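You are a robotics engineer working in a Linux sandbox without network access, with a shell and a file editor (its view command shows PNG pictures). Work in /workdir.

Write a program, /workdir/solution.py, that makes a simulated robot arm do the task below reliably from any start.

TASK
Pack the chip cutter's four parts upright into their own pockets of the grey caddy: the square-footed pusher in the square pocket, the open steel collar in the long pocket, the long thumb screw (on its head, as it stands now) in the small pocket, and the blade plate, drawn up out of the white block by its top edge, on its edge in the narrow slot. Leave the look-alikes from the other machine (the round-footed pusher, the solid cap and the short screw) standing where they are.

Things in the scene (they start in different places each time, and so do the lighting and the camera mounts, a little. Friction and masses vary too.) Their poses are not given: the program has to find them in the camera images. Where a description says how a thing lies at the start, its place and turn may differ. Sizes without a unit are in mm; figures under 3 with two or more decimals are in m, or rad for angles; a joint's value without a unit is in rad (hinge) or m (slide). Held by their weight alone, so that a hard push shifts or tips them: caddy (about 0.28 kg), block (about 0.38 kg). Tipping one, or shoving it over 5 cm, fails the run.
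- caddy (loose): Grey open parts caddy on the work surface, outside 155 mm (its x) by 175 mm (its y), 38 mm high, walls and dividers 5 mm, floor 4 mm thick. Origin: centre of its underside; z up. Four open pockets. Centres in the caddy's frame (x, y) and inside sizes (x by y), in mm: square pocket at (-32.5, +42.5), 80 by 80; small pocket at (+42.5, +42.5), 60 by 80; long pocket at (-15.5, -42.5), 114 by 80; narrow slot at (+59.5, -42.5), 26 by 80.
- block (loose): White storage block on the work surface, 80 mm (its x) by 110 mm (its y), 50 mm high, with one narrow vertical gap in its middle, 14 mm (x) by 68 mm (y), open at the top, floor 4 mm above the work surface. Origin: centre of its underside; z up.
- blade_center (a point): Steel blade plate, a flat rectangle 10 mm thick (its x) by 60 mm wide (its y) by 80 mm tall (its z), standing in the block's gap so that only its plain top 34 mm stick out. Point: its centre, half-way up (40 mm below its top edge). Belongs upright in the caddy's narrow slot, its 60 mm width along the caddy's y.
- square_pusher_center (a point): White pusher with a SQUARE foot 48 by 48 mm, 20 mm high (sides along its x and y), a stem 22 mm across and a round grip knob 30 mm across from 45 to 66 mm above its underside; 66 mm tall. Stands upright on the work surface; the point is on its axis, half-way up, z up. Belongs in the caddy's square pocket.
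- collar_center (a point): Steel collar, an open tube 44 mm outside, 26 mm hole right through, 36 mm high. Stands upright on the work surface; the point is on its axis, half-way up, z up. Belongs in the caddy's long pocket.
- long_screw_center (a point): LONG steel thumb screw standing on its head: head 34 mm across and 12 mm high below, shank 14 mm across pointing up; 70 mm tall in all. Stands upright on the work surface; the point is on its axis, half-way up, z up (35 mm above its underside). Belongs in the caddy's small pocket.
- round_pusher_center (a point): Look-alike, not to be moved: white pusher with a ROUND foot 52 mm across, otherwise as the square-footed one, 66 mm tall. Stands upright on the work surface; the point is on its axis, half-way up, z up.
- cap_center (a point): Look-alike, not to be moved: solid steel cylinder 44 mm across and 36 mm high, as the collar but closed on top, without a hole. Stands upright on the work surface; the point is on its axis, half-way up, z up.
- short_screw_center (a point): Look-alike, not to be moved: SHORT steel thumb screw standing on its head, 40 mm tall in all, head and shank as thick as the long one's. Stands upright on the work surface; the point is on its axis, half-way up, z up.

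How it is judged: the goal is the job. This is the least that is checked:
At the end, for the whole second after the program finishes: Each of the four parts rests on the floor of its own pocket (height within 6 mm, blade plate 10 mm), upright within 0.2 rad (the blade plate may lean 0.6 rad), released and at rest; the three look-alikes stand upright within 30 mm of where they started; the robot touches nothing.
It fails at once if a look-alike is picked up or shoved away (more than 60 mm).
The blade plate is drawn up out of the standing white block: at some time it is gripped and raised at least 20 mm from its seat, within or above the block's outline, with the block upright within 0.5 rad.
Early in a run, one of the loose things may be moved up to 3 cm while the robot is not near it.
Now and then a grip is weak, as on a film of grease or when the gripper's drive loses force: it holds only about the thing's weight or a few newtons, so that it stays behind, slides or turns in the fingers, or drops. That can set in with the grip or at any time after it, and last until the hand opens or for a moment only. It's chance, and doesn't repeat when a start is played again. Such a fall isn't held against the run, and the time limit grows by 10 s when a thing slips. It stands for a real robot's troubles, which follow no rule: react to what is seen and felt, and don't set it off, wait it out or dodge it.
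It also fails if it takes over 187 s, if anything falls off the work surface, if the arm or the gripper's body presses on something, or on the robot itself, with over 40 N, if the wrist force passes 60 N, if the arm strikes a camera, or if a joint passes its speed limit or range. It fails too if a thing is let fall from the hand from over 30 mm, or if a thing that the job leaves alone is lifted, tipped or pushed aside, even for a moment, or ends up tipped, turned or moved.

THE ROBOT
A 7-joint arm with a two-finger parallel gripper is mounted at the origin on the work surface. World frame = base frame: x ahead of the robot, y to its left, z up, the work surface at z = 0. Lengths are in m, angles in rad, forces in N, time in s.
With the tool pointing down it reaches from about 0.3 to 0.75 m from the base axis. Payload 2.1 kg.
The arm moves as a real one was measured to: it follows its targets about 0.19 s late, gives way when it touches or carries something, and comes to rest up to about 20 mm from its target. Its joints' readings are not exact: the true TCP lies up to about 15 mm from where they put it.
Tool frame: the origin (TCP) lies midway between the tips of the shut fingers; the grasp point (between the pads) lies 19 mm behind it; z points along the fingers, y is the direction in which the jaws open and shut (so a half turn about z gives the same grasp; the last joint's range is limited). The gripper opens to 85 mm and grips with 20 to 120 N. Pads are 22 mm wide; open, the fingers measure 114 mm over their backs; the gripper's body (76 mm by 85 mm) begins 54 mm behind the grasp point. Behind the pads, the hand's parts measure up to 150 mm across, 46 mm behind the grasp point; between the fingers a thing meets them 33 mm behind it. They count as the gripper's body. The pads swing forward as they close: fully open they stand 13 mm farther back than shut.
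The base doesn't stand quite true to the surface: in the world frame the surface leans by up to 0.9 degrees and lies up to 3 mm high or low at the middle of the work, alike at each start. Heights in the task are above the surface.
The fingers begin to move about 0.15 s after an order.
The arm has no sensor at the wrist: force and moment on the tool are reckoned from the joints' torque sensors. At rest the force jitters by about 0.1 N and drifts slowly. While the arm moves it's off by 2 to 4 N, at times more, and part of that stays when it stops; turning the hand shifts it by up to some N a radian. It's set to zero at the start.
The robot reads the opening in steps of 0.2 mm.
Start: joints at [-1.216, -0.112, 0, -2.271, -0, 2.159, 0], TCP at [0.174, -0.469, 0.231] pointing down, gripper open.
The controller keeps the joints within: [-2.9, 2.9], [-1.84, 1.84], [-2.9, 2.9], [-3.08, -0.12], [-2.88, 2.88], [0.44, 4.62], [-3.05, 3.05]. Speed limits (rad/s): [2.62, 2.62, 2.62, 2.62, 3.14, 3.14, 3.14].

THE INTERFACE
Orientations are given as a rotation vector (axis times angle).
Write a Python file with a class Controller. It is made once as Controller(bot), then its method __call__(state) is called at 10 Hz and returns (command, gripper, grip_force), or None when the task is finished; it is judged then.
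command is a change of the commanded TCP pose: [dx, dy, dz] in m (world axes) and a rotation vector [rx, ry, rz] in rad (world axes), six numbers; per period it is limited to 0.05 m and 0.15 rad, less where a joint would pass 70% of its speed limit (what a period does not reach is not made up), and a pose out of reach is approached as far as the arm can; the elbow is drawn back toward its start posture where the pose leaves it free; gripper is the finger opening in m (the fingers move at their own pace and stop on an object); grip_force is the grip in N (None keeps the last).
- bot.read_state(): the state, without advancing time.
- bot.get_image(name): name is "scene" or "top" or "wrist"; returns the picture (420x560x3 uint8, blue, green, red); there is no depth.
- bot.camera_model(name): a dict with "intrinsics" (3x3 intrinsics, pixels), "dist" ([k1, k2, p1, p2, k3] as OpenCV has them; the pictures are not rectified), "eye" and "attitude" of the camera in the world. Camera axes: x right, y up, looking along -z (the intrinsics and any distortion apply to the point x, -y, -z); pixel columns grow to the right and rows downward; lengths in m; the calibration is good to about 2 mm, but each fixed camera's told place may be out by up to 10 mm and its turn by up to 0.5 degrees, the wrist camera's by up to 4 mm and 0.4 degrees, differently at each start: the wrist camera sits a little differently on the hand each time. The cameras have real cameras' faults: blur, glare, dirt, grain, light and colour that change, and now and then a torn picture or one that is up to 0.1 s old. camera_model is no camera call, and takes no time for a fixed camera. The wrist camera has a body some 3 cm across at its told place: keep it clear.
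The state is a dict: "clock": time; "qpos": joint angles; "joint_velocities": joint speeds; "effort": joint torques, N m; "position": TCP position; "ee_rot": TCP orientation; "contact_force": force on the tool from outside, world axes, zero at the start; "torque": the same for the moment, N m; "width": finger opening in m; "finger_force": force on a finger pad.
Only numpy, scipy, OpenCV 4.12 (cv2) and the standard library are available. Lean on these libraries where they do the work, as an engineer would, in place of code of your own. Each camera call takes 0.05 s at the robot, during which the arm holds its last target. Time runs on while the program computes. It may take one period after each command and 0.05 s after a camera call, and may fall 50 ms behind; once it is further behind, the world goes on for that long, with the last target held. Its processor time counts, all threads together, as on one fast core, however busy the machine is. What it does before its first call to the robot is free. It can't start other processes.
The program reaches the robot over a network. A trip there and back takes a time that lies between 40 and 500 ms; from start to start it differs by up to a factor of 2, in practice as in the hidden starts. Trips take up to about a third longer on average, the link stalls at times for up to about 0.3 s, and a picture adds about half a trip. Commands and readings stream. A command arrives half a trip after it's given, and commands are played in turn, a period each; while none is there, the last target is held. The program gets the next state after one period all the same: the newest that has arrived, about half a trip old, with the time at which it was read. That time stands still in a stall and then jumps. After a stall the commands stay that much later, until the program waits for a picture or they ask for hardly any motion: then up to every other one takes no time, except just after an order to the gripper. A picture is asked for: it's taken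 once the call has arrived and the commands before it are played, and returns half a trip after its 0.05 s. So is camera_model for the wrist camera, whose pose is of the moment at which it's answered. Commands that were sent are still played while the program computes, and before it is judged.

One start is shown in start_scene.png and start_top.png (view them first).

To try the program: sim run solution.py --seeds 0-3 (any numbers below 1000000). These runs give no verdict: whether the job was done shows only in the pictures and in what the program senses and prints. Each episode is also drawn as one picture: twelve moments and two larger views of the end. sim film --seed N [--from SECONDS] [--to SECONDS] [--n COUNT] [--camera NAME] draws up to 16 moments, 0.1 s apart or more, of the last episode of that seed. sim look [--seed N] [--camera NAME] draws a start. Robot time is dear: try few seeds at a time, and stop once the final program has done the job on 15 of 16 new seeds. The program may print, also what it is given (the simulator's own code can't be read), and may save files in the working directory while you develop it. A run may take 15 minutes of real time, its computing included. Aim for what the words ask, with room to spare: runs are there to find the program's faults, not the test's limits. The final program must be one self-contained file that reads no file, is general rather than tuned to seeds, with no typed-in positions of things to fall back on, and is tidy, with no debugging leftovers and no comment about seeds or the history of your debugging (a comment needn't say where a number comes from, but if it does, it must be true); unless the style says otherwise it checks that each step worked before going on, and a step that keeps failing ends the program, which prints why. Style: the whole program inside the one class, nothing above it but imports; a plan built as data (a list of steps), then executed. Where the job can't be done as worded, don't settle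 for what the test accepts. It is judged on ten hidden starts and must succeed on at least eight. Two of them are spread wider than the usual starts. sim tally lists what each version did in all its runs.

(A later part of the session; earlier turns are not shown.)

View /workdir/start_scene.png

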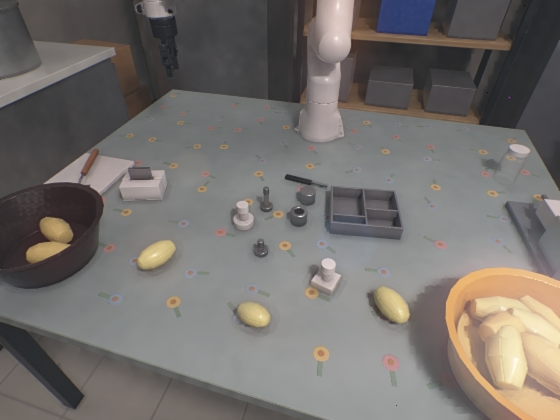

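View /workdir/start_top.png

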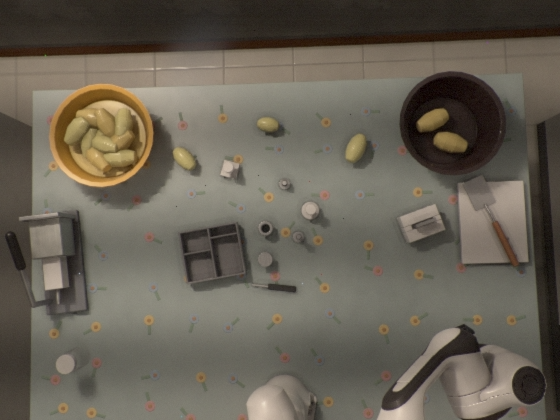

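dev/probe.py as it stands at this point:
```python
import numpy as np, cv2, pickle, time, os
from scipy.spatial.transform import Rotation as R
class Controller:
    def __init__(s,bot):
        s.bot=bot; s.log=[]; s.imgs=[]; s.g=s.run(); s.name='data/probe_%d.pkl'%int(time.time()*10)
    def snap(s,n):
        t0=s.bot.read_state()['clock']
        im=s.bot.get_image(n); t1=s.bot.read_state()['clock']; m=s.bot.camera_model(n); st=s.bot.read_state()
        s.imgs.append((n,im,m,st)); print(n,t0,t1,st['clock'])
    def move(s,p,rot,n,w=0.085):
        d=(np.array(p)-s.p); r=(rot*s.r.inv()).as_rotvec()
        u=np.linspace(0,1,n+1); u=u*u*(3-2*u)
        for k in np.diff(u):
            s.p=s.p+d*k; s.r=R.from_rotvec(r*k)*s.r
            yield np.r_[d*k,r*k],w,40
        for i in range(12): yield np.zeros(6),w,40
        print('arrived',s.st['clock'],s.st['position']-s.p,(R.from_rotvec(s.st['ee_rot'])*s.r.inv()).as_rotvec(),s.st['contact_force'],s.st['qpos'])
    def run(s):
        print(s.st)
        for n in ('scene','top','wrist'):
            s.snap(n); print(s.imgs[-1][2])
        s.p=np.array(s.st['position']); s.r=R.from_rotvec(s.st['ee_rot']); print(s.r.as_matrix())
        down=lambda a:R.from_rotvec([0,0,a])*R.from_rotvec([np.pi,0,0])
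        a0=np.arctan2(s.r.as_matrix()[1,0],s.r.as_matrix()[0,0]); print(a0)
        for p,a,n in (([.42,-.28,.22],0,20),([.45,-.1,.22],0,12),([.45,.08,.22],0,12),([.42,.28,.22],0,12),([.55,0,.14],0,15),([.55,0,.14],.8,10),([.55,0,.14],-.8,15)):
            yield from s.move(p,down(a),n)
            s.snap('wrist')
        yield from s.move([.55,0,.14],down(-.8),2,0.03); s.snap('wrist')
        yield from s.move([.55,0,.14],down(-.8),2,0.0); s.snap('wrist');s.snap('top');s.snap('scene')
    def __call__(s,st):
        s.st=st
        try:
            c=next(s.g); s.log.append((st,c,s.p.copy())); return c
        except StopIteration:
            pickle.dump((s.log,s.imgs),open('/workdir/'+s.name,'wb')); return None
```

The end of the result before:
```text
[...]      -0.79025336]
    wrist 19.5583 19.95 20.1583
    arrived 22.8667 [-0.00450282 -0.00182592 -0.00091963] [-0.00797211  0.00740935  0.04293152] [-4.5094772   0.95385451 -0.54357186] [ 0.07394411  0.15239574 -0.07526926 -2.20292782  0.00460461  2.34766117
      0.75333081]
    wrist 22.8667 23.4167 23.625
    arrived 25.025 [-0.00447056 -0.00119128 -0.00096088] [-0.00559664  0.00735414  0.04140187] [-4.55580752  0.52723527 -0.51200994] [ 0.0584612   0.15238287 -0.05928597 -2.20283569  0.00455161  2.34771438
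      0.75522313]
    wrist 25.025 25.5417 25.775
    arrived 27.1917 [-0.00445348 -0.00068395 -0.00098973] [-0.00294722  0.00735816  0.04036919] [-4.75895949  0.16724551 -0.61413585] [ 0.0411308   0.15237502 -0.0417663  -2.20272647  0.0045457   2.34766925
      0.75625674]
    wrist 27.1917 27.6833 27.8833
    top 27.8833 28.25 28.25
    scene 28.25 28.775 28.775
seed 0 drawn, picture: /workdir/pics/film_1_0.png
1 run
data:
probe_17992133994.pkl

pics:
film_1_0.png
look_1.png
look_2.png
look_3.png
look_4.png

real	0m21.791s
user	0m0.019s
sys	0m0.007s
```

```bash
cd /workdir; cat > dev/show.py <<'E'
import pickle,sys,numpy as np,cv2
from scipy.spatial.transform import Rotation as R
np.set_printoptions(precision=4,suppress=True,linewidth=170)
log,imgs=pickle.load(open(sys.argv[1],'rb'))
W=[]
for n,im,m,st in imgs:
    if n=='wrist':
        W.append(im); Rt=R.from_rotvec(st['ee_rot'])
        print(Rt.inv().apply(m['eye']-st['position']),(Rt.inv()*R.from_rotvec(m['attitude'])).as_rotvec())
print((Rt.inv()*R.from_rotvec(m['attitude'])).as_matrix())
W=W[1:]
cv2.imwrite('pics/a.png',np.vstack([np.hstack(W[i:i+3]) for i in (0,3,6)]))
for st,c,p in log[:70]: print(round(st['clock'],2),p,st['position']-p,st['contact_force'],st['torque'])
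for st,c,p in log[-30:]: print(round(st['clock'],2),c[1],st['width'],st['finger_force'])
E
python3 dev/show.py data/probe*.pkl
```

View /workdir/pics/a.png

View /workdir/pics/film_1_0.png

```text
[-0.0742  0.0248 -0.142 ] [ 2.0607 -2.0599 -0.3106]
[-0.0742  0.0248 -0.142 ] [ 2.0607 -2.0598 -0.3106]
[-0.0742  0.0248 -0.142 ] [ 2.0607 -2.0598 -0.3106]
[-0.0742  0.0248 -0.142 ] [ 2.0608 -2.0598 -0.3106]
[-0.0742  0.0248 -0.1419] [ 2.0607 -2.0599 -0.3105]
[-0.0742  0.0248 -0.1419] [ 2.0607 -2.0599 -0.3105]
[-0.0742  0.0248 -0.142 ] [ 2.0607 -2.0598 -0.3106]
[-0.0742  0.0248 -0.142 ] [ 2.0607 -2.0599 -0.3105]
[-0.0742  0.0248 -0.142 ] [ 2.0607 -2.0599 -0.3107]
[-0.0742  0.0248 -0.1419] [ 2.0607 -2.0599 -0.3105]
[[-0.8822 -0.2965  0.3657]
 [-0.4702  0.5943 -0.6524]
 [-0.0239 -0.7476 -0.6637]]
0.0 [ 0.1753 -0.467   0.2271] [-0.0018 -0.0014  0.0001] [0. 0. 0.] [-0.0018 -0.0012 -0.0027]
1.31 [ 0.1804 -0.4631  0.227 ] [-0.0069 -0.0053  0.0002] [ 0.0677 -0.0906  0.0459] [-0.0191 -0.0055 -0.0102]
1.42 [ 0.1885 -0.4569  0.2267] [-0.015  -0.0115  0.0004] [ 0.0599 -0.0822  0.0067] [-0.0136 -0.0124 -0.0056]
1.51 [ 0.1991 -0.4488  0.2264] [-0.0256 -0.0196  0.0008] [ 0.1236 -0.0935 -0.0102] [-0.0191 -0.0124 -0.0046]
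1.6 [ 0.212  -0.4389  0.2261] [-0.0385 -0.0294  0.0011] [ 0.0138 -0.0713 -0.0966] [-0.014  -0.0058 -0.0041]
1.71 [ 0.2268 -0.4277  0.2256] [-0.0521 -0.0403  0.0015] [-0.706  -0.265  -0.0987] [-0.0337  0.0924 -0.0027]
1.82 [ 0.243  -0.4153  0.2252] [-0.0631 -0.0506  0.002 ] [-0.2961 -0.3107 -0.384 ] [-0.0377  0.0306 -0.0076]
1.93 [ 0.2603 -0.402   0.2246] [-0.0719 -0.06    0.002 ] [-0.5186  0.1001 -1.1461] [0.0185 0.1228 0.0188]
2.02 [ 0.2783 -0.3882  0.2241] [-0.0794 -0.0679  0.0012] [-2.1485  0.8898 -1.1232] [0.1639 0.4012 0.0797]
2.12 [ 0.2968 -0.3742  0.2236] [-0.0834 -0.0727 -0.0001] [-3.0462  0.2768 -2.3245] [0.042  0.5903 0.0722]
2.23 [ 0.3152 -0.3601  0.2231] [-0.0871 -0.0762 -0.0007] [-4.2156  0.2496 -1.0941] [0.042  0.7336 0.1071]
2.33 [ 0.3332 -0.3463  0.2225] [-0.0891 -0.0777 -0.0007] [-3.9199 -0.0981 -0.6873] [-0.018   0.6847  0.1012]
2.42 [ 0.3506 -0.3331  0.222 ] [-0.0891 -0.0771 -0.0001] [-4.7331 -0.1966 -0.6992] [-0.0425  0.8271  0.1347]
2.51 [ 0.3668 -0.3207  0.2215] [-0.0902 -0.0773  0.0004] [-4.6724 -1.0344 -1.2978] [-0.1892  0.8152  0.1106]
2.62 [ 0.3815 -0.3094  0.2211] [-0.0836 -0.0709  0.0009] [-5.3963 -0.4482 -0.7704] [-0.0828  0.9621  0.1819]
2.73 [ 0.3944 -0.2996  0.2207] [-0.0784 -0.0658  0.0012] [-6.6964 -1.1022 -1.3515] [-0.2235  1.193   0.2312]
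2.82 [ 0.405  -0.2914  0.2204] [-0.0731 -0.0603  0.0015] [-7.0128 -1.3343 -0.1482] [-0.2051  1.239   0.2564]
2.92 [ 0.4131 -0.2853  0.2202] [-0.0639 -0.0506  0.0019] [-6.635  -1.4035 -0.9272] [-0.2527  1.21    0.2677]
3.02 [ 0.4182 -0.2814  0.2201] [-0.056  -0.0417  0.0021] [-7.7269 -1.7224 -1.1796] [-0.317   1.3765  0.3151]
3.12 [ 0.42 -0.28  0.22] [-0.0441 -0.029   0.0018] [-7.7926 -2.7199 -1.5164] [-0.5422  1.3958  0.3117]
3.23 [ 0.42 -0.28  0.22] [-0.0329 -0.0179  0.0012] [-8.7288 -3.1259  0.4517] [-0.5009  1.5319  0.3731]
3.33 [ 0.42 -0.28  0.22] [-0.023  -0.0092  0.0008] [-9.3786 -2.8932 -0.3858] [-0.4958  1.6673  0.4227]
3.42 [ 0.42 -0.28  0.22] [-0.0154 -0.0034  0.0004] [-10.0231  -3.2703  -0.6253] [-0.5814  1.789   0.463 ]
3.52 [ 0.42 -0.28  0.22] [-0.0091  0.0008 -0.0001] [-10.4781  -2.3914  -0.1434] [-0.4071  1.8731  0.5095]
3.61 [ 0.42 -0.28  0.22] [-0.0063  0.0024 -0.0006] [-10.6275  -2.9986  -0.995 ] [-0.5478  1.8818  0.5124]
3.72 [ 0.42 -0.28  0.22] [-0.0049  0.0029 -0.001 ] [-10.5608  -3.2477  -1.0721] [-0.5884  1.8565  0.5089]
3.83 [ 0.42 -0.28  0.22] [-0.0048  0.0026 -0.0012] [-10.6459  -3.453   -1.0007] [-0.6119  1.848   0.5037]
3.92 [ 0.42 -0.28  0.22] [-0.005   0.0022 -0.0011] [-10.7741  -3.373   -0.9454] [-0.5934  1.8728  0.5061]
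4.03 [ 0.42 -0.28  0.22] [-0.005  0.002 -0.001] [-10.7604  -3.2297  -0.8577] [-0.5549  1.8772  0.5087]
4.12 [ 0.42 -0.28  0.22] [-0.005   0.0021 -0.001 ] [-10.6982  -3.2759  -0.8924] [-0.5752  1.8585  0.511 ]
4.22 [ 0.42 -0.28  0.22] [-0.0048  0.0022 -0.0009] [-10.5111  -3.0466  -0.8644] [-0.5419  1.8459  0.4995]
4.33 [ 0.42 -0.28  0.22] [-0.0047  0.0024 -0.0009] [-10.5628  -3.1697  -1.118 ] [-0.5668  1.8477  0.5014]
4.4 [ 0.4206 -0.2765  0.22  ] [-0.0053 -0.001  -0.0009] [-10.664   -3.2502  -1.1253] [-0.5923  1.8629  0.5053]
5.12 [ 0.4222 -0.2667  0.22  ] [-0.0067 -0.0106 -0.0007] [-10.7541  -3.3418  -1.13  ] [-0.5998  1.8653  0.5083]
5.23 [ 0.4247 -0.2519  0.22  ] [-0.0092 -0.0254 -0.0007] [-10.655   -3.3826  -1.071 ] [-0.6029  1.8672  0.5069]
5.33 [ 0.4278 -0.2333  0.22  ] [-0.0122 -0.0439 -0.0007] [-10.6882  -3.3823  -1.1114] [-0.6025  1.8779  0.5072]
5.44 [ 0.4313 -0.2123  0.22  ] [-0.0153 -0.0642 -0.0007] [-10.863   -4.2855  -0.8097] [-0.7211  1.8694  0.5016]
5.54 [ 0.435 -0.19   0.22 ] [-0.017  -0.0835 -0.0007] [-10.521   -4.7438  -1.2936] [-0.7994  1.8231  0.4789]
5.63 [ 0.4387 -0.1677  0.22  ] [-0.0171 -0.1001 -0.0008] [-10.9198  -4.4479  -0.8844] [-0.735   1.87    0.5095]
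5.73 [ 0.4422 -0.1467  0.22  ] [-0.0153 -0.1103 -0.0017] [-9.3189 -5.8725  0.1024] [-0.8974  1.6337  0.4459]
5.83 [ 0.4453 -0.1281  0.22  ] [-0.0127 -0.1117 -0.0033] [-9.6779 -4.0138 -1.1413] [-0.6504  1.6941  0.4844]
5.94 [ 0.4478 -0.1133  0.22  ] [-0.0091 -0.1026 -0.0043] [-8.9104 -5.4185 -1.2287] [-0.9319  1.5699  0.4476]
6.04 [ 0.4494 -0.1035  0.22  ] [-0.006  -0.0883 -0.004 ] [-9.7867 -3.5845 -0.6847] [-0.6361  1.7273  0.4927]
6.12 [ 0.45 -0.1   0.22] [-0.0038 -0.0744 -0.0034] [-9.5158 -3.2073 -1.5971] [-0.6278  1.6692  0.4716]
6.24 [ 0.45 -0.1   0.22] [-0.0005 -0.0479 -0.0023] [-9.4096 -4.3792 -1.3115] [-0.8294  1.6336  0.4461]
6.33 [ 0.45 -0.1   0.22] [ 0.0013 -0.0311 -0.0016] [-9.1294 -2.9679 -0.6364] [-0.5432  1.5886  0.4324]
6.42 [ 0.45 -0.1   0.22] [ 0.0024 -0.0185 -0.0012] [-9.7493 -3.7179 -0.2332] [-0.6824  1.6863  0.4633]
6.53 [ 0.45 -0.1   0.22] [ 0.0033 -0.0074 -0.001 ] [-9.5664 -3.5924 -0.2009] [-0.6494  1.6689  0.4452]
6.63 [ 0.45 -0.1   0.22] [ 0.0034 -0.0026 -0.001 ] [-9.907  -3.4075  0.0062] [-0.5959  1.7198  0.4644]
6.72 [ 0.45 -0.1   0.22] [ 0.0033 -0.0019 -0.0012] [-9.6618 -3.3612 -0.2197] [-0.5579  1.69    0.4594]
6.84 [ 0.45 -0.1   0.22] [ 0.0029 -0.0027 -0.0012] [-10.1708  -3.3877  -0.6224] [-0.5719  1.7546  0.475 ]
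6.94 [ 0.45 -0.1   0.22] [ 0.0027 -0.0033 -0.0012] [-10.1666  -3.1326  -0.187 ] [-0.497   1.7562  0.4798]
7.03 [ 0.45 -0.1   0.22] [ 0.0027 -0.0033 -0.001 ] [-10.1822  -3.2887  -0.3899] [-0.5299  1.7773  0.4839]
7.14 [ 0.45 -0.1   0.22] [ 0.0027 -0.003  -0.001 ] [-10.3106  -2.9356  -0.142 ] [-0.4694  1.7963  0.5038]
7.22 [ 0.45 -0.1   0.22] [ 0.0028 -0.0026 -0.0009] [-10.1336  -2.8869  -0.3009] [-0.4767  1.7511  0.4868]
7.34 [ 0.45 -0.1   0.22] [ 0.0028 -0.0021 -0.0008] [-10.0091  -3.2705  -0.5149] [-0.5471  1.7377  0.486 ]
7.44 [ 0.45   -0.0965  0.22  ] [ 0.0029 -0.0054 -0.0008] [-9.9121 -3.4124 -0.5942] [-0.5791  1.7159  0.4762]
8.12 [ 0.45   -0.0867  0.22  ] [ 0.0029 -0.0141 -0.0006] [-9.1894 -3.0028 -0.6862] [-0.522   1.5912  0.4573]
8.22 [ 0.45   -0.0719  0.22  ] [ 0.0029 -0.029  -0.0007] [-9.1679 -3.0641 -0.6261] [-0.5266  1.5924  0.4485]
8.32 [ 0.45   -0.0533  0.22  ] [ 0.0029 -0.0475 -0.0007] [-9.1986 -3.257  -0.6258] [-0.5376  1.6035  0.4546]
8.41 [ 0.45   -0.0323  0.22  ] [ 0.003  -0.0679 -0.0007] [-9.4659 -3.3507 -0.6138] [-0.5432  1.6308  0.4602]
8.53 [ 0.45 -0.01  0.22] [ 0.0034 -0.086  -0.0012] [-9.2328 -4.3279 -0.5696] [-0.6835  1.5793  0.4458]
8.62 [0.45   0.0123 0.22  ] [ 0.0041 -0.0995 -0.0019] [-9.6488 -4.9484 -1.0438] [-0.7968  1.6803  0.4704]
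8.72 [0.45   0.0333 0.22  ] [ 0.0048 -0.1071 -0.0024] [-9.5028 -4.8693 -0.2684] [-0.7456  1.6628  0.463 ]
8.82 [0.45   0.0519 0.22  ] [ 0.0053 -0.1094 -0.0025] [-9.8127 -3.8495 -0.6762] [-0.6177  1.6992  0.4712]
8.91 [0.45   0.0667 0.22  ] [ 0.0056 -0.106  -0.0024] [-9.3599 -4.4736 -0.3367] [-0.7194  1.6248  0.4337]
9.02 [0.45   0.0765 0.22  ] [ 0.0055 -0.0926 -0.0019] [-10.9609  -5.1817  -0.618 ] [-0.8649  1.9062  0.5028]
9.12 [0.45 0.08 0.22] [ 0.0051 -0.0738 -0.0015] [-10.1834  -4.8349  -0.4063] [-0.7968  1.7602  0.4527]
9.22 [0.45 0.08 0.22] [ 0.0042 -0.0504 -0.0012] [-10.309   -4.2319   0.5938] [-0.6666  1.802   0.4547]
9.32 [0.45 0.08 0.22] [ 0.0028 -0.0316 -0.0015] [-9.3128 -3.3043  0.1685] [-0.5507  1.6233  0.4111]
22.66 0.085 0.084912 0.0
22.74 0.085 0.084912 0.0
22.87 0.03 0.084912 0.0
23.73 0.03 0.084912 0.0
23.81 0.03 0.084912 0.0
23.93 0.03 0.084912 0.0
24.02 0.03 0.08052 0.0
24.06 0.03 0.076128 0.0
24.06 0.03 0.076128 0.0
24.3 0.03 0.040992 0.0
24.41 0.03 0.030012 0.0
24.52 0.03 0.030012 0.0
24.62 0.03 0.030012 0.0
24.72 0.03 0.030012 0.0
24.82 0.03 0.030012 0.0
24.93 0.03 0.030012 0.0
25.02 0.0 0.030012 0.0
25.89 0.0 0.030012 0.0
25.99 0.0 0.030012 0.0
26.08 0.0 0.030012 0.0
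26.18 0.0 0.025376 0.0
26.29 0.0 0.009271999999999999 0.0
26.38 0.0 0.000244 0.0
26.49 0.0 0.0 0.0
26.59 0.0 0.0 0.0
26.68 0.0 0.0 0.0
26.78 0.0 0.0 0.0
26.89 0.0 0.0 0.0
26.92 0.0 0.0 0.0
26.92 0.0 0.0 0.0
```

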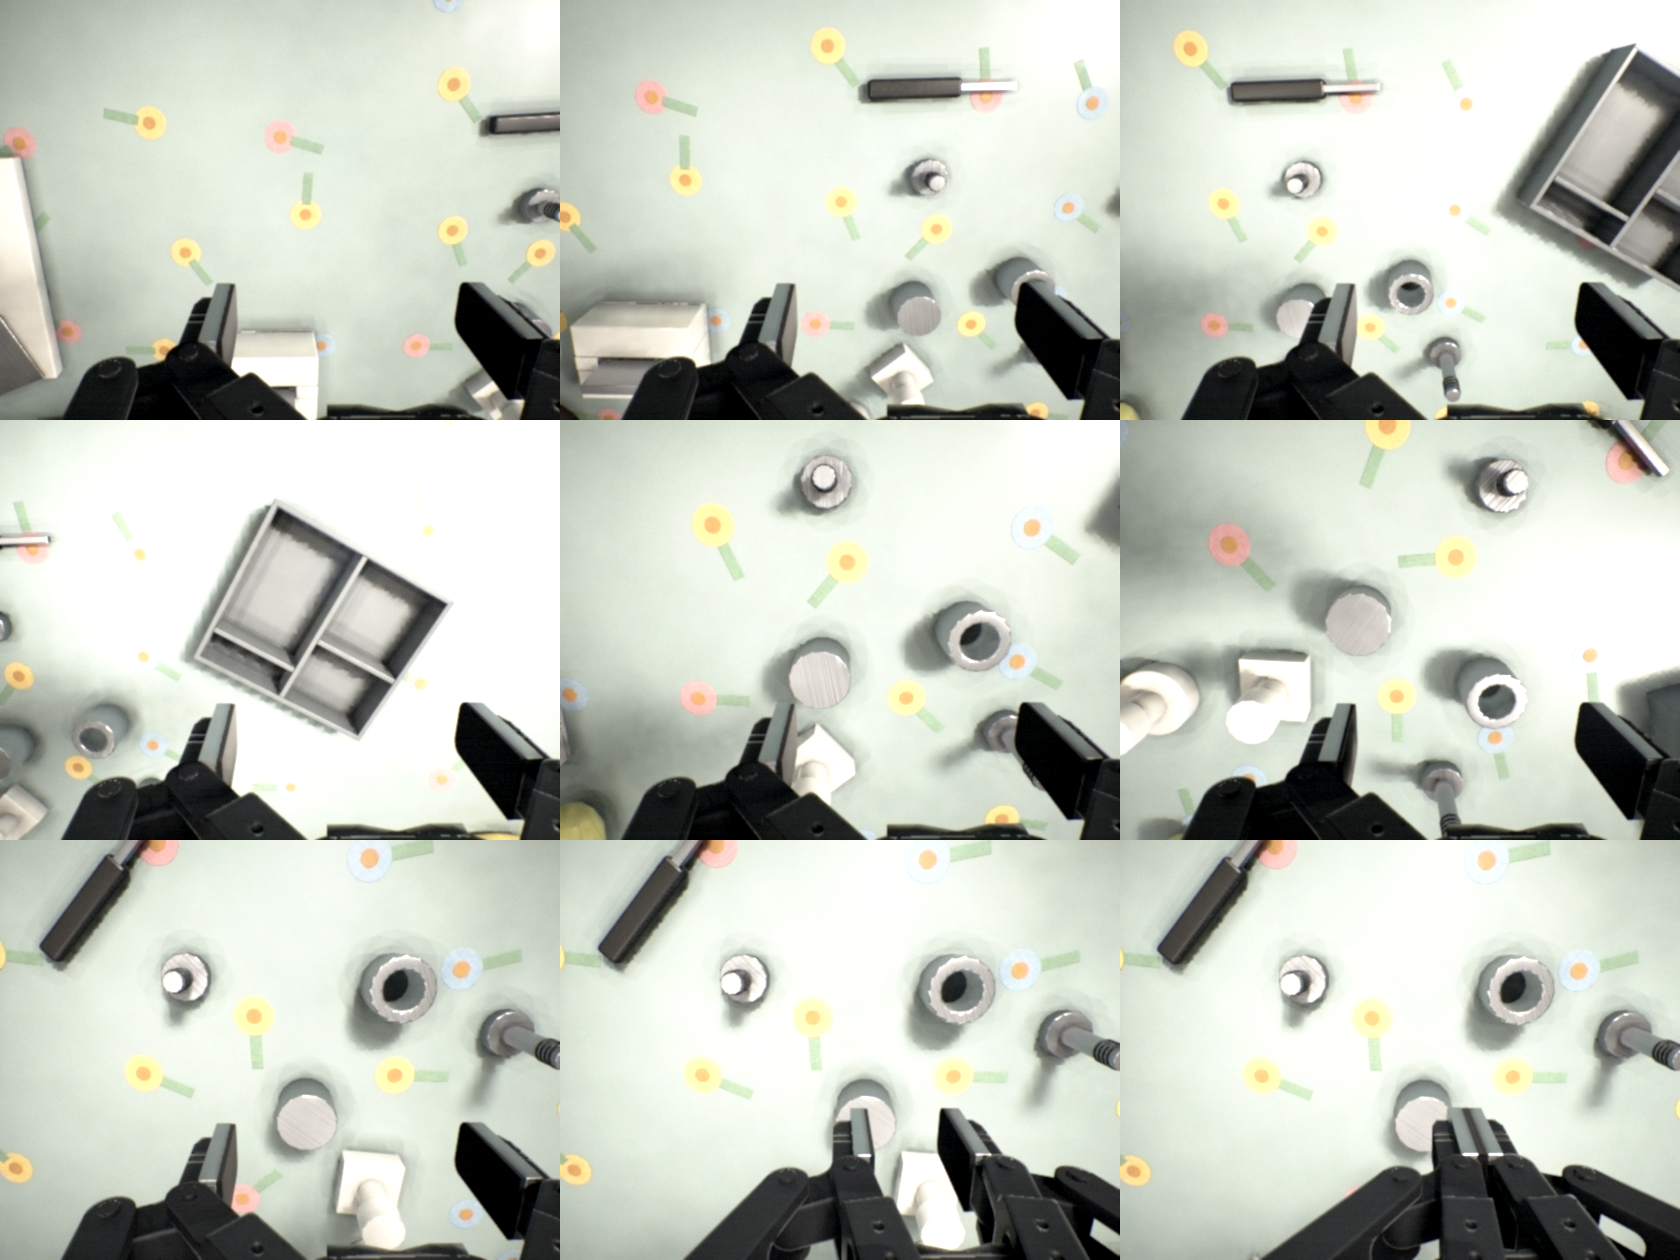

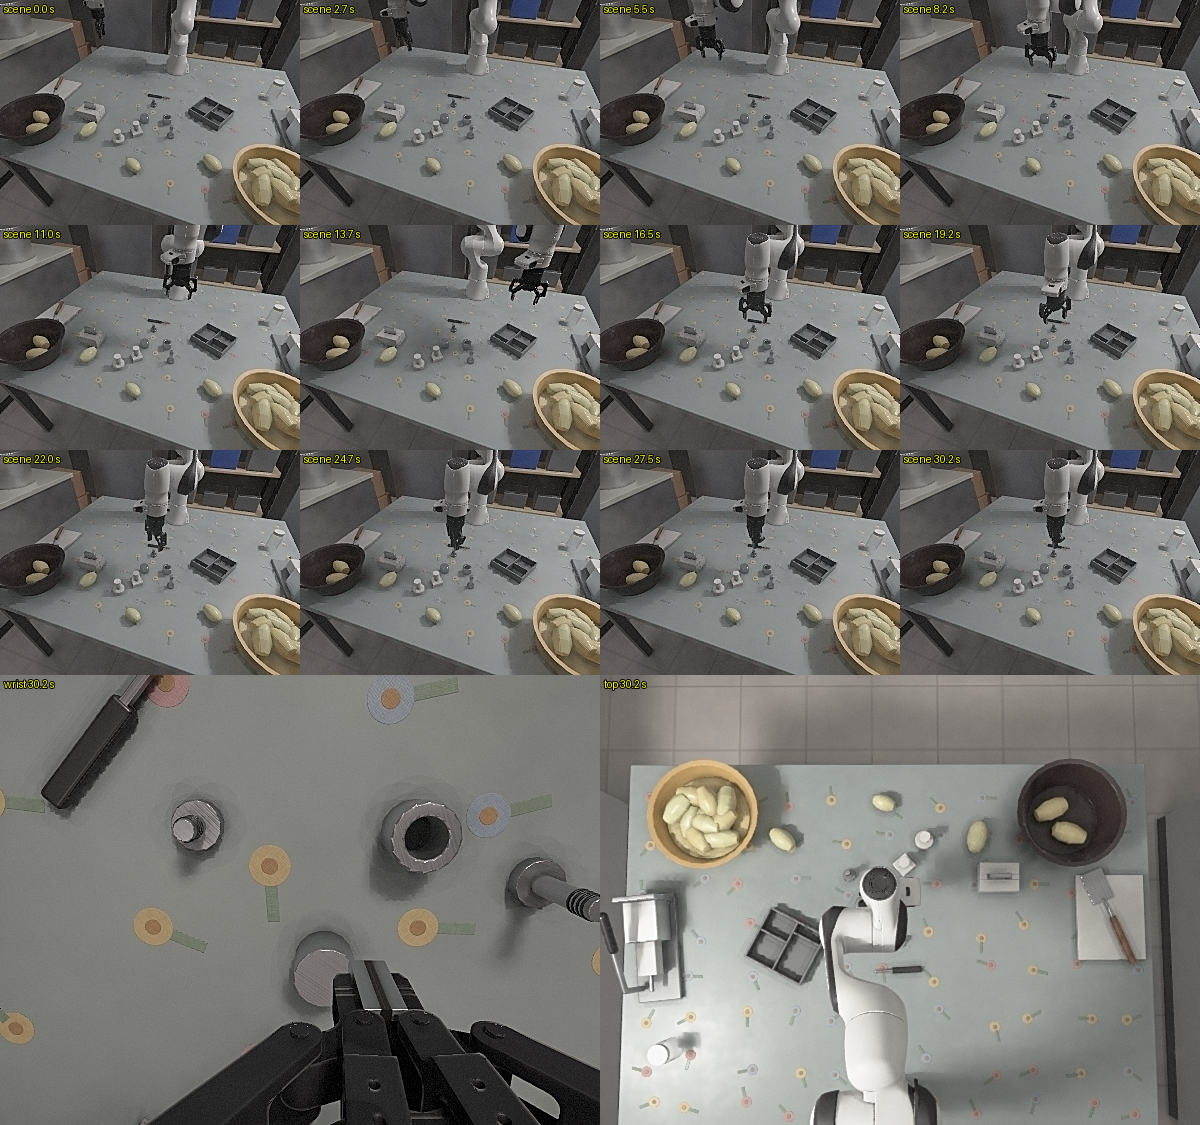

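```bash
cd /workdir; for s in $(seq 4 19); do sim look --seed $s --camera top; done >/tmp/l.txt; python3 - <<'E'
import cv2,numpy as np
f=[l.split()[-1] for l in open('/tmp/l.txt')]
I=[cv2.imread(x)[50:370,20:540] for x in f]
cv2.imwrite('/workdir/pics/a.png',np.vstack([np.hstack(I[i:i+4]) for i in range(0,16,4)]))
E
```

View /workdir/pics/a.png

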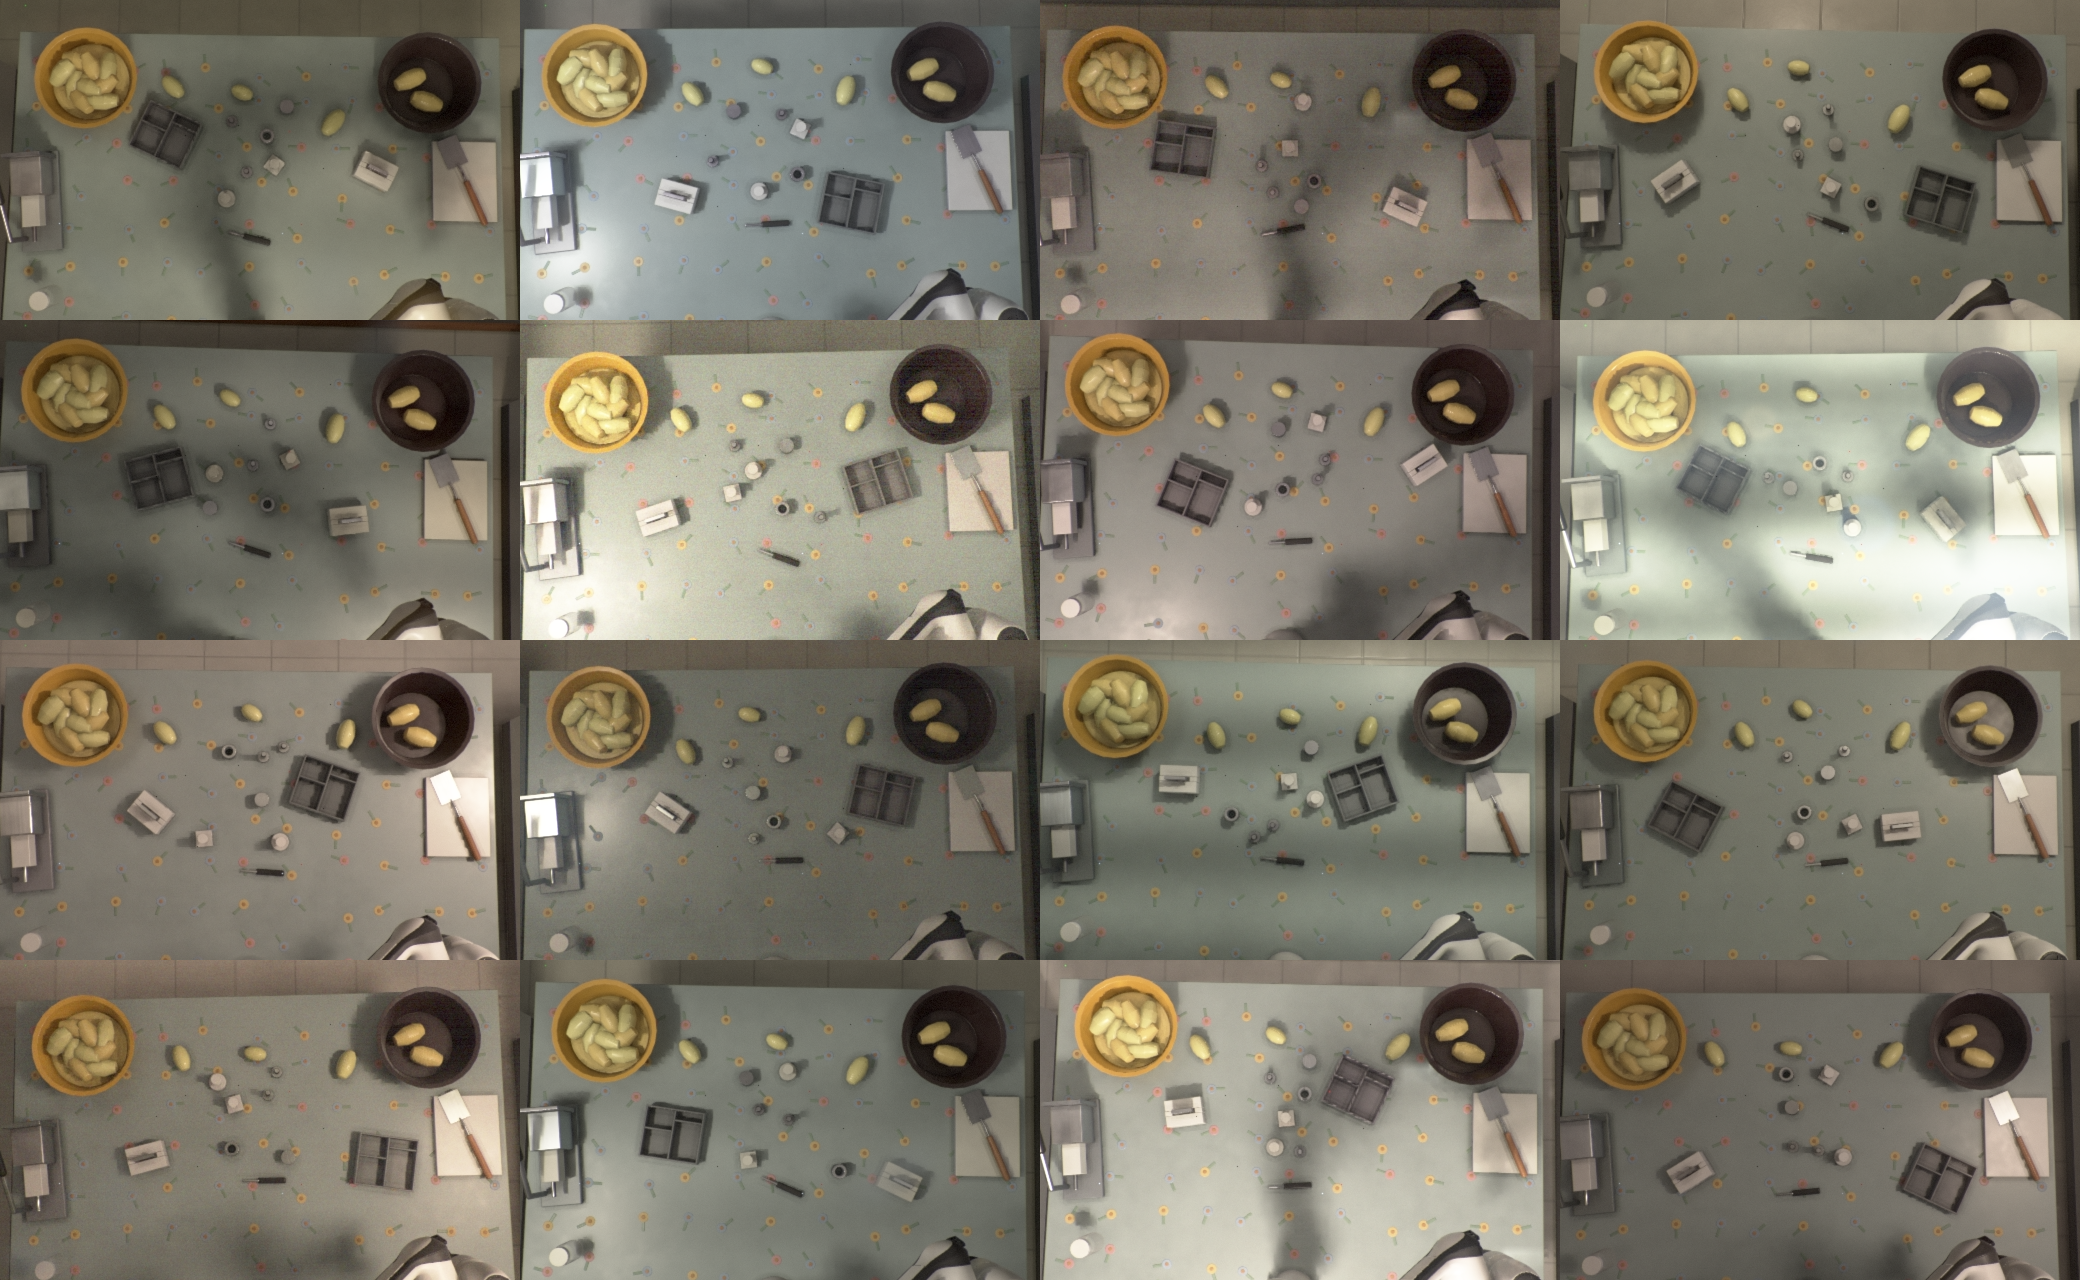

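```bash
cd /workdir; rm data/*.pkl.bak 2>/dev/null; mv data/probe_*.pkl data/p0.pkl; python3 - <<'E'
s=open('dev/probe.py').read()
a=s.index("    def run(s):"); b=s.index("    def __call__")
s=s[:a]+'''    def run(s):
        for n in ('scene','top'): s.snap(n)
        s.p=np.array(s.st['position']); s.r=R.from_rotvec(s.st['ee_rot'])
        down=lambda a:R.from_rotvec([0,0,a])*R.from_rotvec([np.pi,0,0])
        for p,a,n in (([.54,-.26,.35],0,18),([.56,-.07,.35],0,9),([.56,.12,.35],0,9),([.54,.31,.35],0,9),([.56,0.02,.16],0,14)):
            yield from s.move(p,down(a),n)
            s.snap('wrist')
'''+s[b:]
s=s.replace("range(12)","range(7)").replace("probe_%d","sv_%d").replace("; print(n,t0,t1,st['clock'])","; print(n,round(t1-t0,2),end=' ')").replace(",s.st['qpos'])",")").replace("class C","np.set_printoptions(precision=4,suppress=True)\nclass C")
open('dev/probe2.py','w').write(s)
E
for s in 4 6 9 11 14 18; do sim run dev/probe2.py --seeds $s; mv data/sv_*.pkl data/s$s.pkl; done
python3 - <<'E'
import pickle,numpy as np,cv2
from scipy.spatial.transform import Rotation as R
np.set_printoptions(precision=4,suppress=True,linewidth=170)
rows=[]
for s in (4,6,9,11,14,18):
    log,imgs=pickle.load(open(f'/workdir/data/s{s}.pkl','rb'))
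    n,im,m,st=imgs[-1];Rt=R.from_rotvec(st['ee_rot'])
    print(Rt.inv().apply(m['eye']-st['position']),(Rt.inv()*R.from_rotvec(m['attitude'])).as_rotvec(),m['intrinsics'].ravel(),m['dist'])
    rows.append(np.hstack([i[1] for i in imgs[2:]]))
cv2.imwrite('/workdir/pics/a.png',cv2.resize(np.vstack(rows),None,fx=.7,fy=.7,interpolation=cv2.INTER_AREA))
E
```

View /workdir/pics/a.png

```text
seed 4: ran (16.07 s)
  peaks (forces smoothed over 0.04 s; joint_speed as a share of its limit): {'wrist_N': 1.69, 'joint_speed': 0.26}
  printed:
    scene 0.33 top 0.52 arrived 3.35 [ 0.0034  0.0013 -0.0038] [ 0.0036 -0.0218 -0.017 ] [ 5.6565 -0.9118  0.8845]
    wrist 0.54 arrived 5.9167 [ 0.0084 -0.0027 -0.0009] [-0.0086 -0.0017  0.0191] [ 5.3413 -0.3986  0.0147]
    wrist 0.53 arrived 8.35 [-0.0017  0.0002 -0.002 ] [-0.001  -0.0002  0.016 ] [ 6.2032  0.2135 -0.3461]
    wrist 0.54 arrived 10.8083 [ 0.0007  0.0021 -0.0041] [ 0.0123 -0.0135  0.0141] [ 5.1277 -0.6998 -0.0427]
    wrist 0.56 arrived 13.775 [ 0.0001 -0.0049 -0.0006] [-0.0184  0.011  -0.0093] [ 5.7346 -0.1654  0.2958]
    wrist 0.53 
seed 4 drawn, picture: /workdir/pics/film_2_4.png
1 run
seed 6: ran (14.99 s)
  peaks (forces smoothed over 0.04 s; joint_speed as a share of its limit): {'wrist_N': 1.63, 'joint_speed': 0.26}
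  printed:
    scene 0.28 top 0.38 arrived 3.15 [ 0.0033  0.0031 -0.0037] [ 0.0034 -0.0227 -0.0195] [-5.3907 -1.2391  0.2989]
    wrist 0.6 arrived 5.6167 [ 0.008  -0.0049 -0.0012] [-0.0083 -0.0012  0.015 ] [-6.5206 -1.8144  1.0471]
    wrist 0.42 arrived 7.85 [-0.0011 -0.0023 -0.002 ] [-0.0009 -0.      0.0115] [-5.8634 -0.6846  0.2041]
    wrist 0.43 arrived 10.1 [ 0.0023 -0.0001 -0.0036] [ 0.0112 -0.0144  0.0104] [-7.1027  0.3578  0.2425]
    wrist 0.43 arrived 12.8667 [ 0.0002 -0.0049 -0.0006] [-0.0183  0.0109 -0.0092] [-5.38   -1.9659  0.7596]
    wrist 0.49 
seed 6 drawn, picture: /workdir/pics/film_3_6.png
1 run
seed 9: ran (16.39 s)
  peaks (forces smoothed over 0.04 s; joint_speed as a share of its limit): {'wrist_N': 1.7, 'joint_speed': 0.27}
  printed:
    scene 0.39 top 0.54 arrived 3.45 [ 0.0035  0.0019 -0.0038] [ 0.0038 -0.022  -0.0174] [-1.4321  3.5933 -2.6795]
    wrist 0.58 arrived 5.9917 [ 0.0085 -0.002  -0.0009] [-0.0085 -0.0018  0.0205] [-1.7805  3.9643 -1.7106]
    wrist 0.58 arrived 8.4583 [-0.0022  0.002  -0.0019] [-0.0006 -0.0001  0.019 ] [-2.797   3.2836 -1.8461]
    wrist 0.61 arrived 11.025 [ 0.0007  0.0022 -0.0041] [ 0.0126 -0.0134  0.0144] [-1.5753  3.6412 -1.1826]
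    wrist 0.53 arrived 14.025 [ 0.0001 -0.0049 -0.0006] [-0.0183  0.0111 -0.0094] [-1.434   2.6499 -1.7104]
    wrist 0.56 
seed 9 drawn, picture: /workdir/pics/film_4_9.png
1 run
seed 11: ran (15.69 s)
  peaks (forces smoothed over 0.04 s; joint_speed as a share of its limit): {'wrist_N': 1.7, 'joint_speed': 0.27}
  printed:
    scene 0.32 top 0.5 arrived 3.3 [ 0.0035  0.0016 -0.0037] [ 0.0035 -0.022  -0.0169] [1.8502 0.1972 0.1434]
    wrist 0.53 arrived 5.6833 [ 0.0084 -0.0028 -0.0009] [-0.0085 -0.0018  0.0192] [2.6878 0.2182 0.5807]
    wrist 0.53 arrived 8.1 [-0.0014 -0.0012 -0.002 ] [-0.0009 -0.0002  0.0141] [3.4361 0.6303 0.2244]
    wrist 0.51 arrived 10.5 [ 0.0014  0.0013 -0.0039] [ 0.012  -0.0138  0.0127] [3.4285 1.5598 1.034 ]
    wrist 0.51 arrived 13.375 [ 0.0002 -0.0049 -0.0006] [-0.0183  0.011  -0.0092] [2.2223 1.7278 0.7704]
    wrist 0.58 
seed 11 drawn, picture: /workdir/pics/film_5_11.png
1 run
seed 14: ran (14.32 s)
  peaks (forces smoothed over 0.04 s; joint_speed as a share of its limit): {'wrist_N': 1.62, 'joint_speed': 0.27}
  printed:
    scene 0.25 top 0.38 arrived 3.125 [ 0.003   0.0001 -0.0036] [ 0.0025 -0.0212 -0.0163] [-0.1501  0.5828 -1.3682]
    wrist 0.37 arrived 5.3083 [ 0.008  -0.0054 -0.0012] [-0.0083 -0.0012  0.0142] [ 1.1321  0.8536 -0.7326]
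    wrist 0.36 arrived 7.4667 [-0.001  -0.0026 -0.0021] [-0.0011 -0.0001  0.012 ] [ 0.2921 -0.2205 -1.0759]
    wrist 0.38 arrived 9.6667 [ 0.0029 -0.0008 -0.0034] [ 0.0101 -0.0152  0.0085] [-0.2497  0.6017  0.4461]
    wrist 0.37 arrived 12.3 [ 0.0003 -0.0048 -0.0006] [-0.0184  0.0107 -0.0089] [ 0.5817  0.8504 -1.1865]
    wrist 0.36 
seed 14 drawn, picture: /workdir/pics/film_6_14.png
1 run
seed 18: ran (15.09 s)
  peaks (forces smoothed over 0.04 s; joint_speed as a share of its limit): {'wrist_N': 1.95, 'joint_speed': 0.27}
  printed:
    scene 0.32 top 0.41 arrived 3.225 [ 0.003   0.0033 -0.0027] [ 0.003  -0.0232 -0.0189] [ 1.3042 -4.6167  0.0907]
    wrist 0.58 arrived 5.675 [ 0.008  -0.0049 -0.0011] [-0.0083 -0.0014  0.0151] [ 1.3945 -5.2842 -0.2962]
    wrist 0.44 arrived 7.95 [-0.0011 -0.0022 -0.002 ] [-0.0008 -0.0002  0.0117] [ 0.3505 -4.2443  0.6937]
    wrist 0.42 arrived 10.2083 [ 0.0022  0.0001 -0.0037] [ 0.0114 -0.0143  0.011 ] [ 0.4543 -4.3395  0.617 ]
    wrist 0.45 arrived 13.0 [ 0.0002 -0.0048 -0.0006] [-0.0183  0.0108 -0.0091] [ 0.6216 -4.3193 -0.4311]
    wrist 0.36 
seed 18 drawn, picture: /workdir/pics/film_7_18.png
1 run
[-0.0742  0.0248 -0.142 ] [ 2.0607 -2.0599 -0.3106] [378.35    0.    280.375   0.    378.175 209.85    0.      0.      1.   ] [-0.028   0.0185  0.      0.      0.    ]
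[-0.0742  0.0248 -0.142 ] [ 2.0607 -2.0598 -0.3106] [378.35    0.    280.375   0.    378.175 209.85    0.      0.      1.   ] [-0.028   0.0185  0.      0.      0.    ]
[-0.0742  0.0248 -0.142 ] [ 2.0607 -2.0599 -0.3105] [378.35    0.    280.375   0.    378.175 209.85    0.      0.      1.   ] [-0.028   0.0185  0.      0.      0.    ]
[-0.0742  0.0248 -0.142 ] [ 2.0608 -2.0597 -0.3106] [378.35    0.    280.375   0.    378.175 209.85    0.      0.      1.   ] [-0.028   0.0185  0.      0.      0.    ]
[-0.0742  0.0248 -0.142 ] [ 2.0607 -2.0599 -0.3106] [378.35    0.    280.375   0.    378.175 209.85    0.      0.      1.   ] [-0.028   0.0185  0.      0.      0.    ]
[-0.0742  0.0248 -0.142 ] [ 2.0607 -2.0599 -0.3106] [378.35    0.    280.375   0.    378.175 209.85    0.      0.      1.   ] [-0.028   0.0185  0.      0.      0.    ]
```

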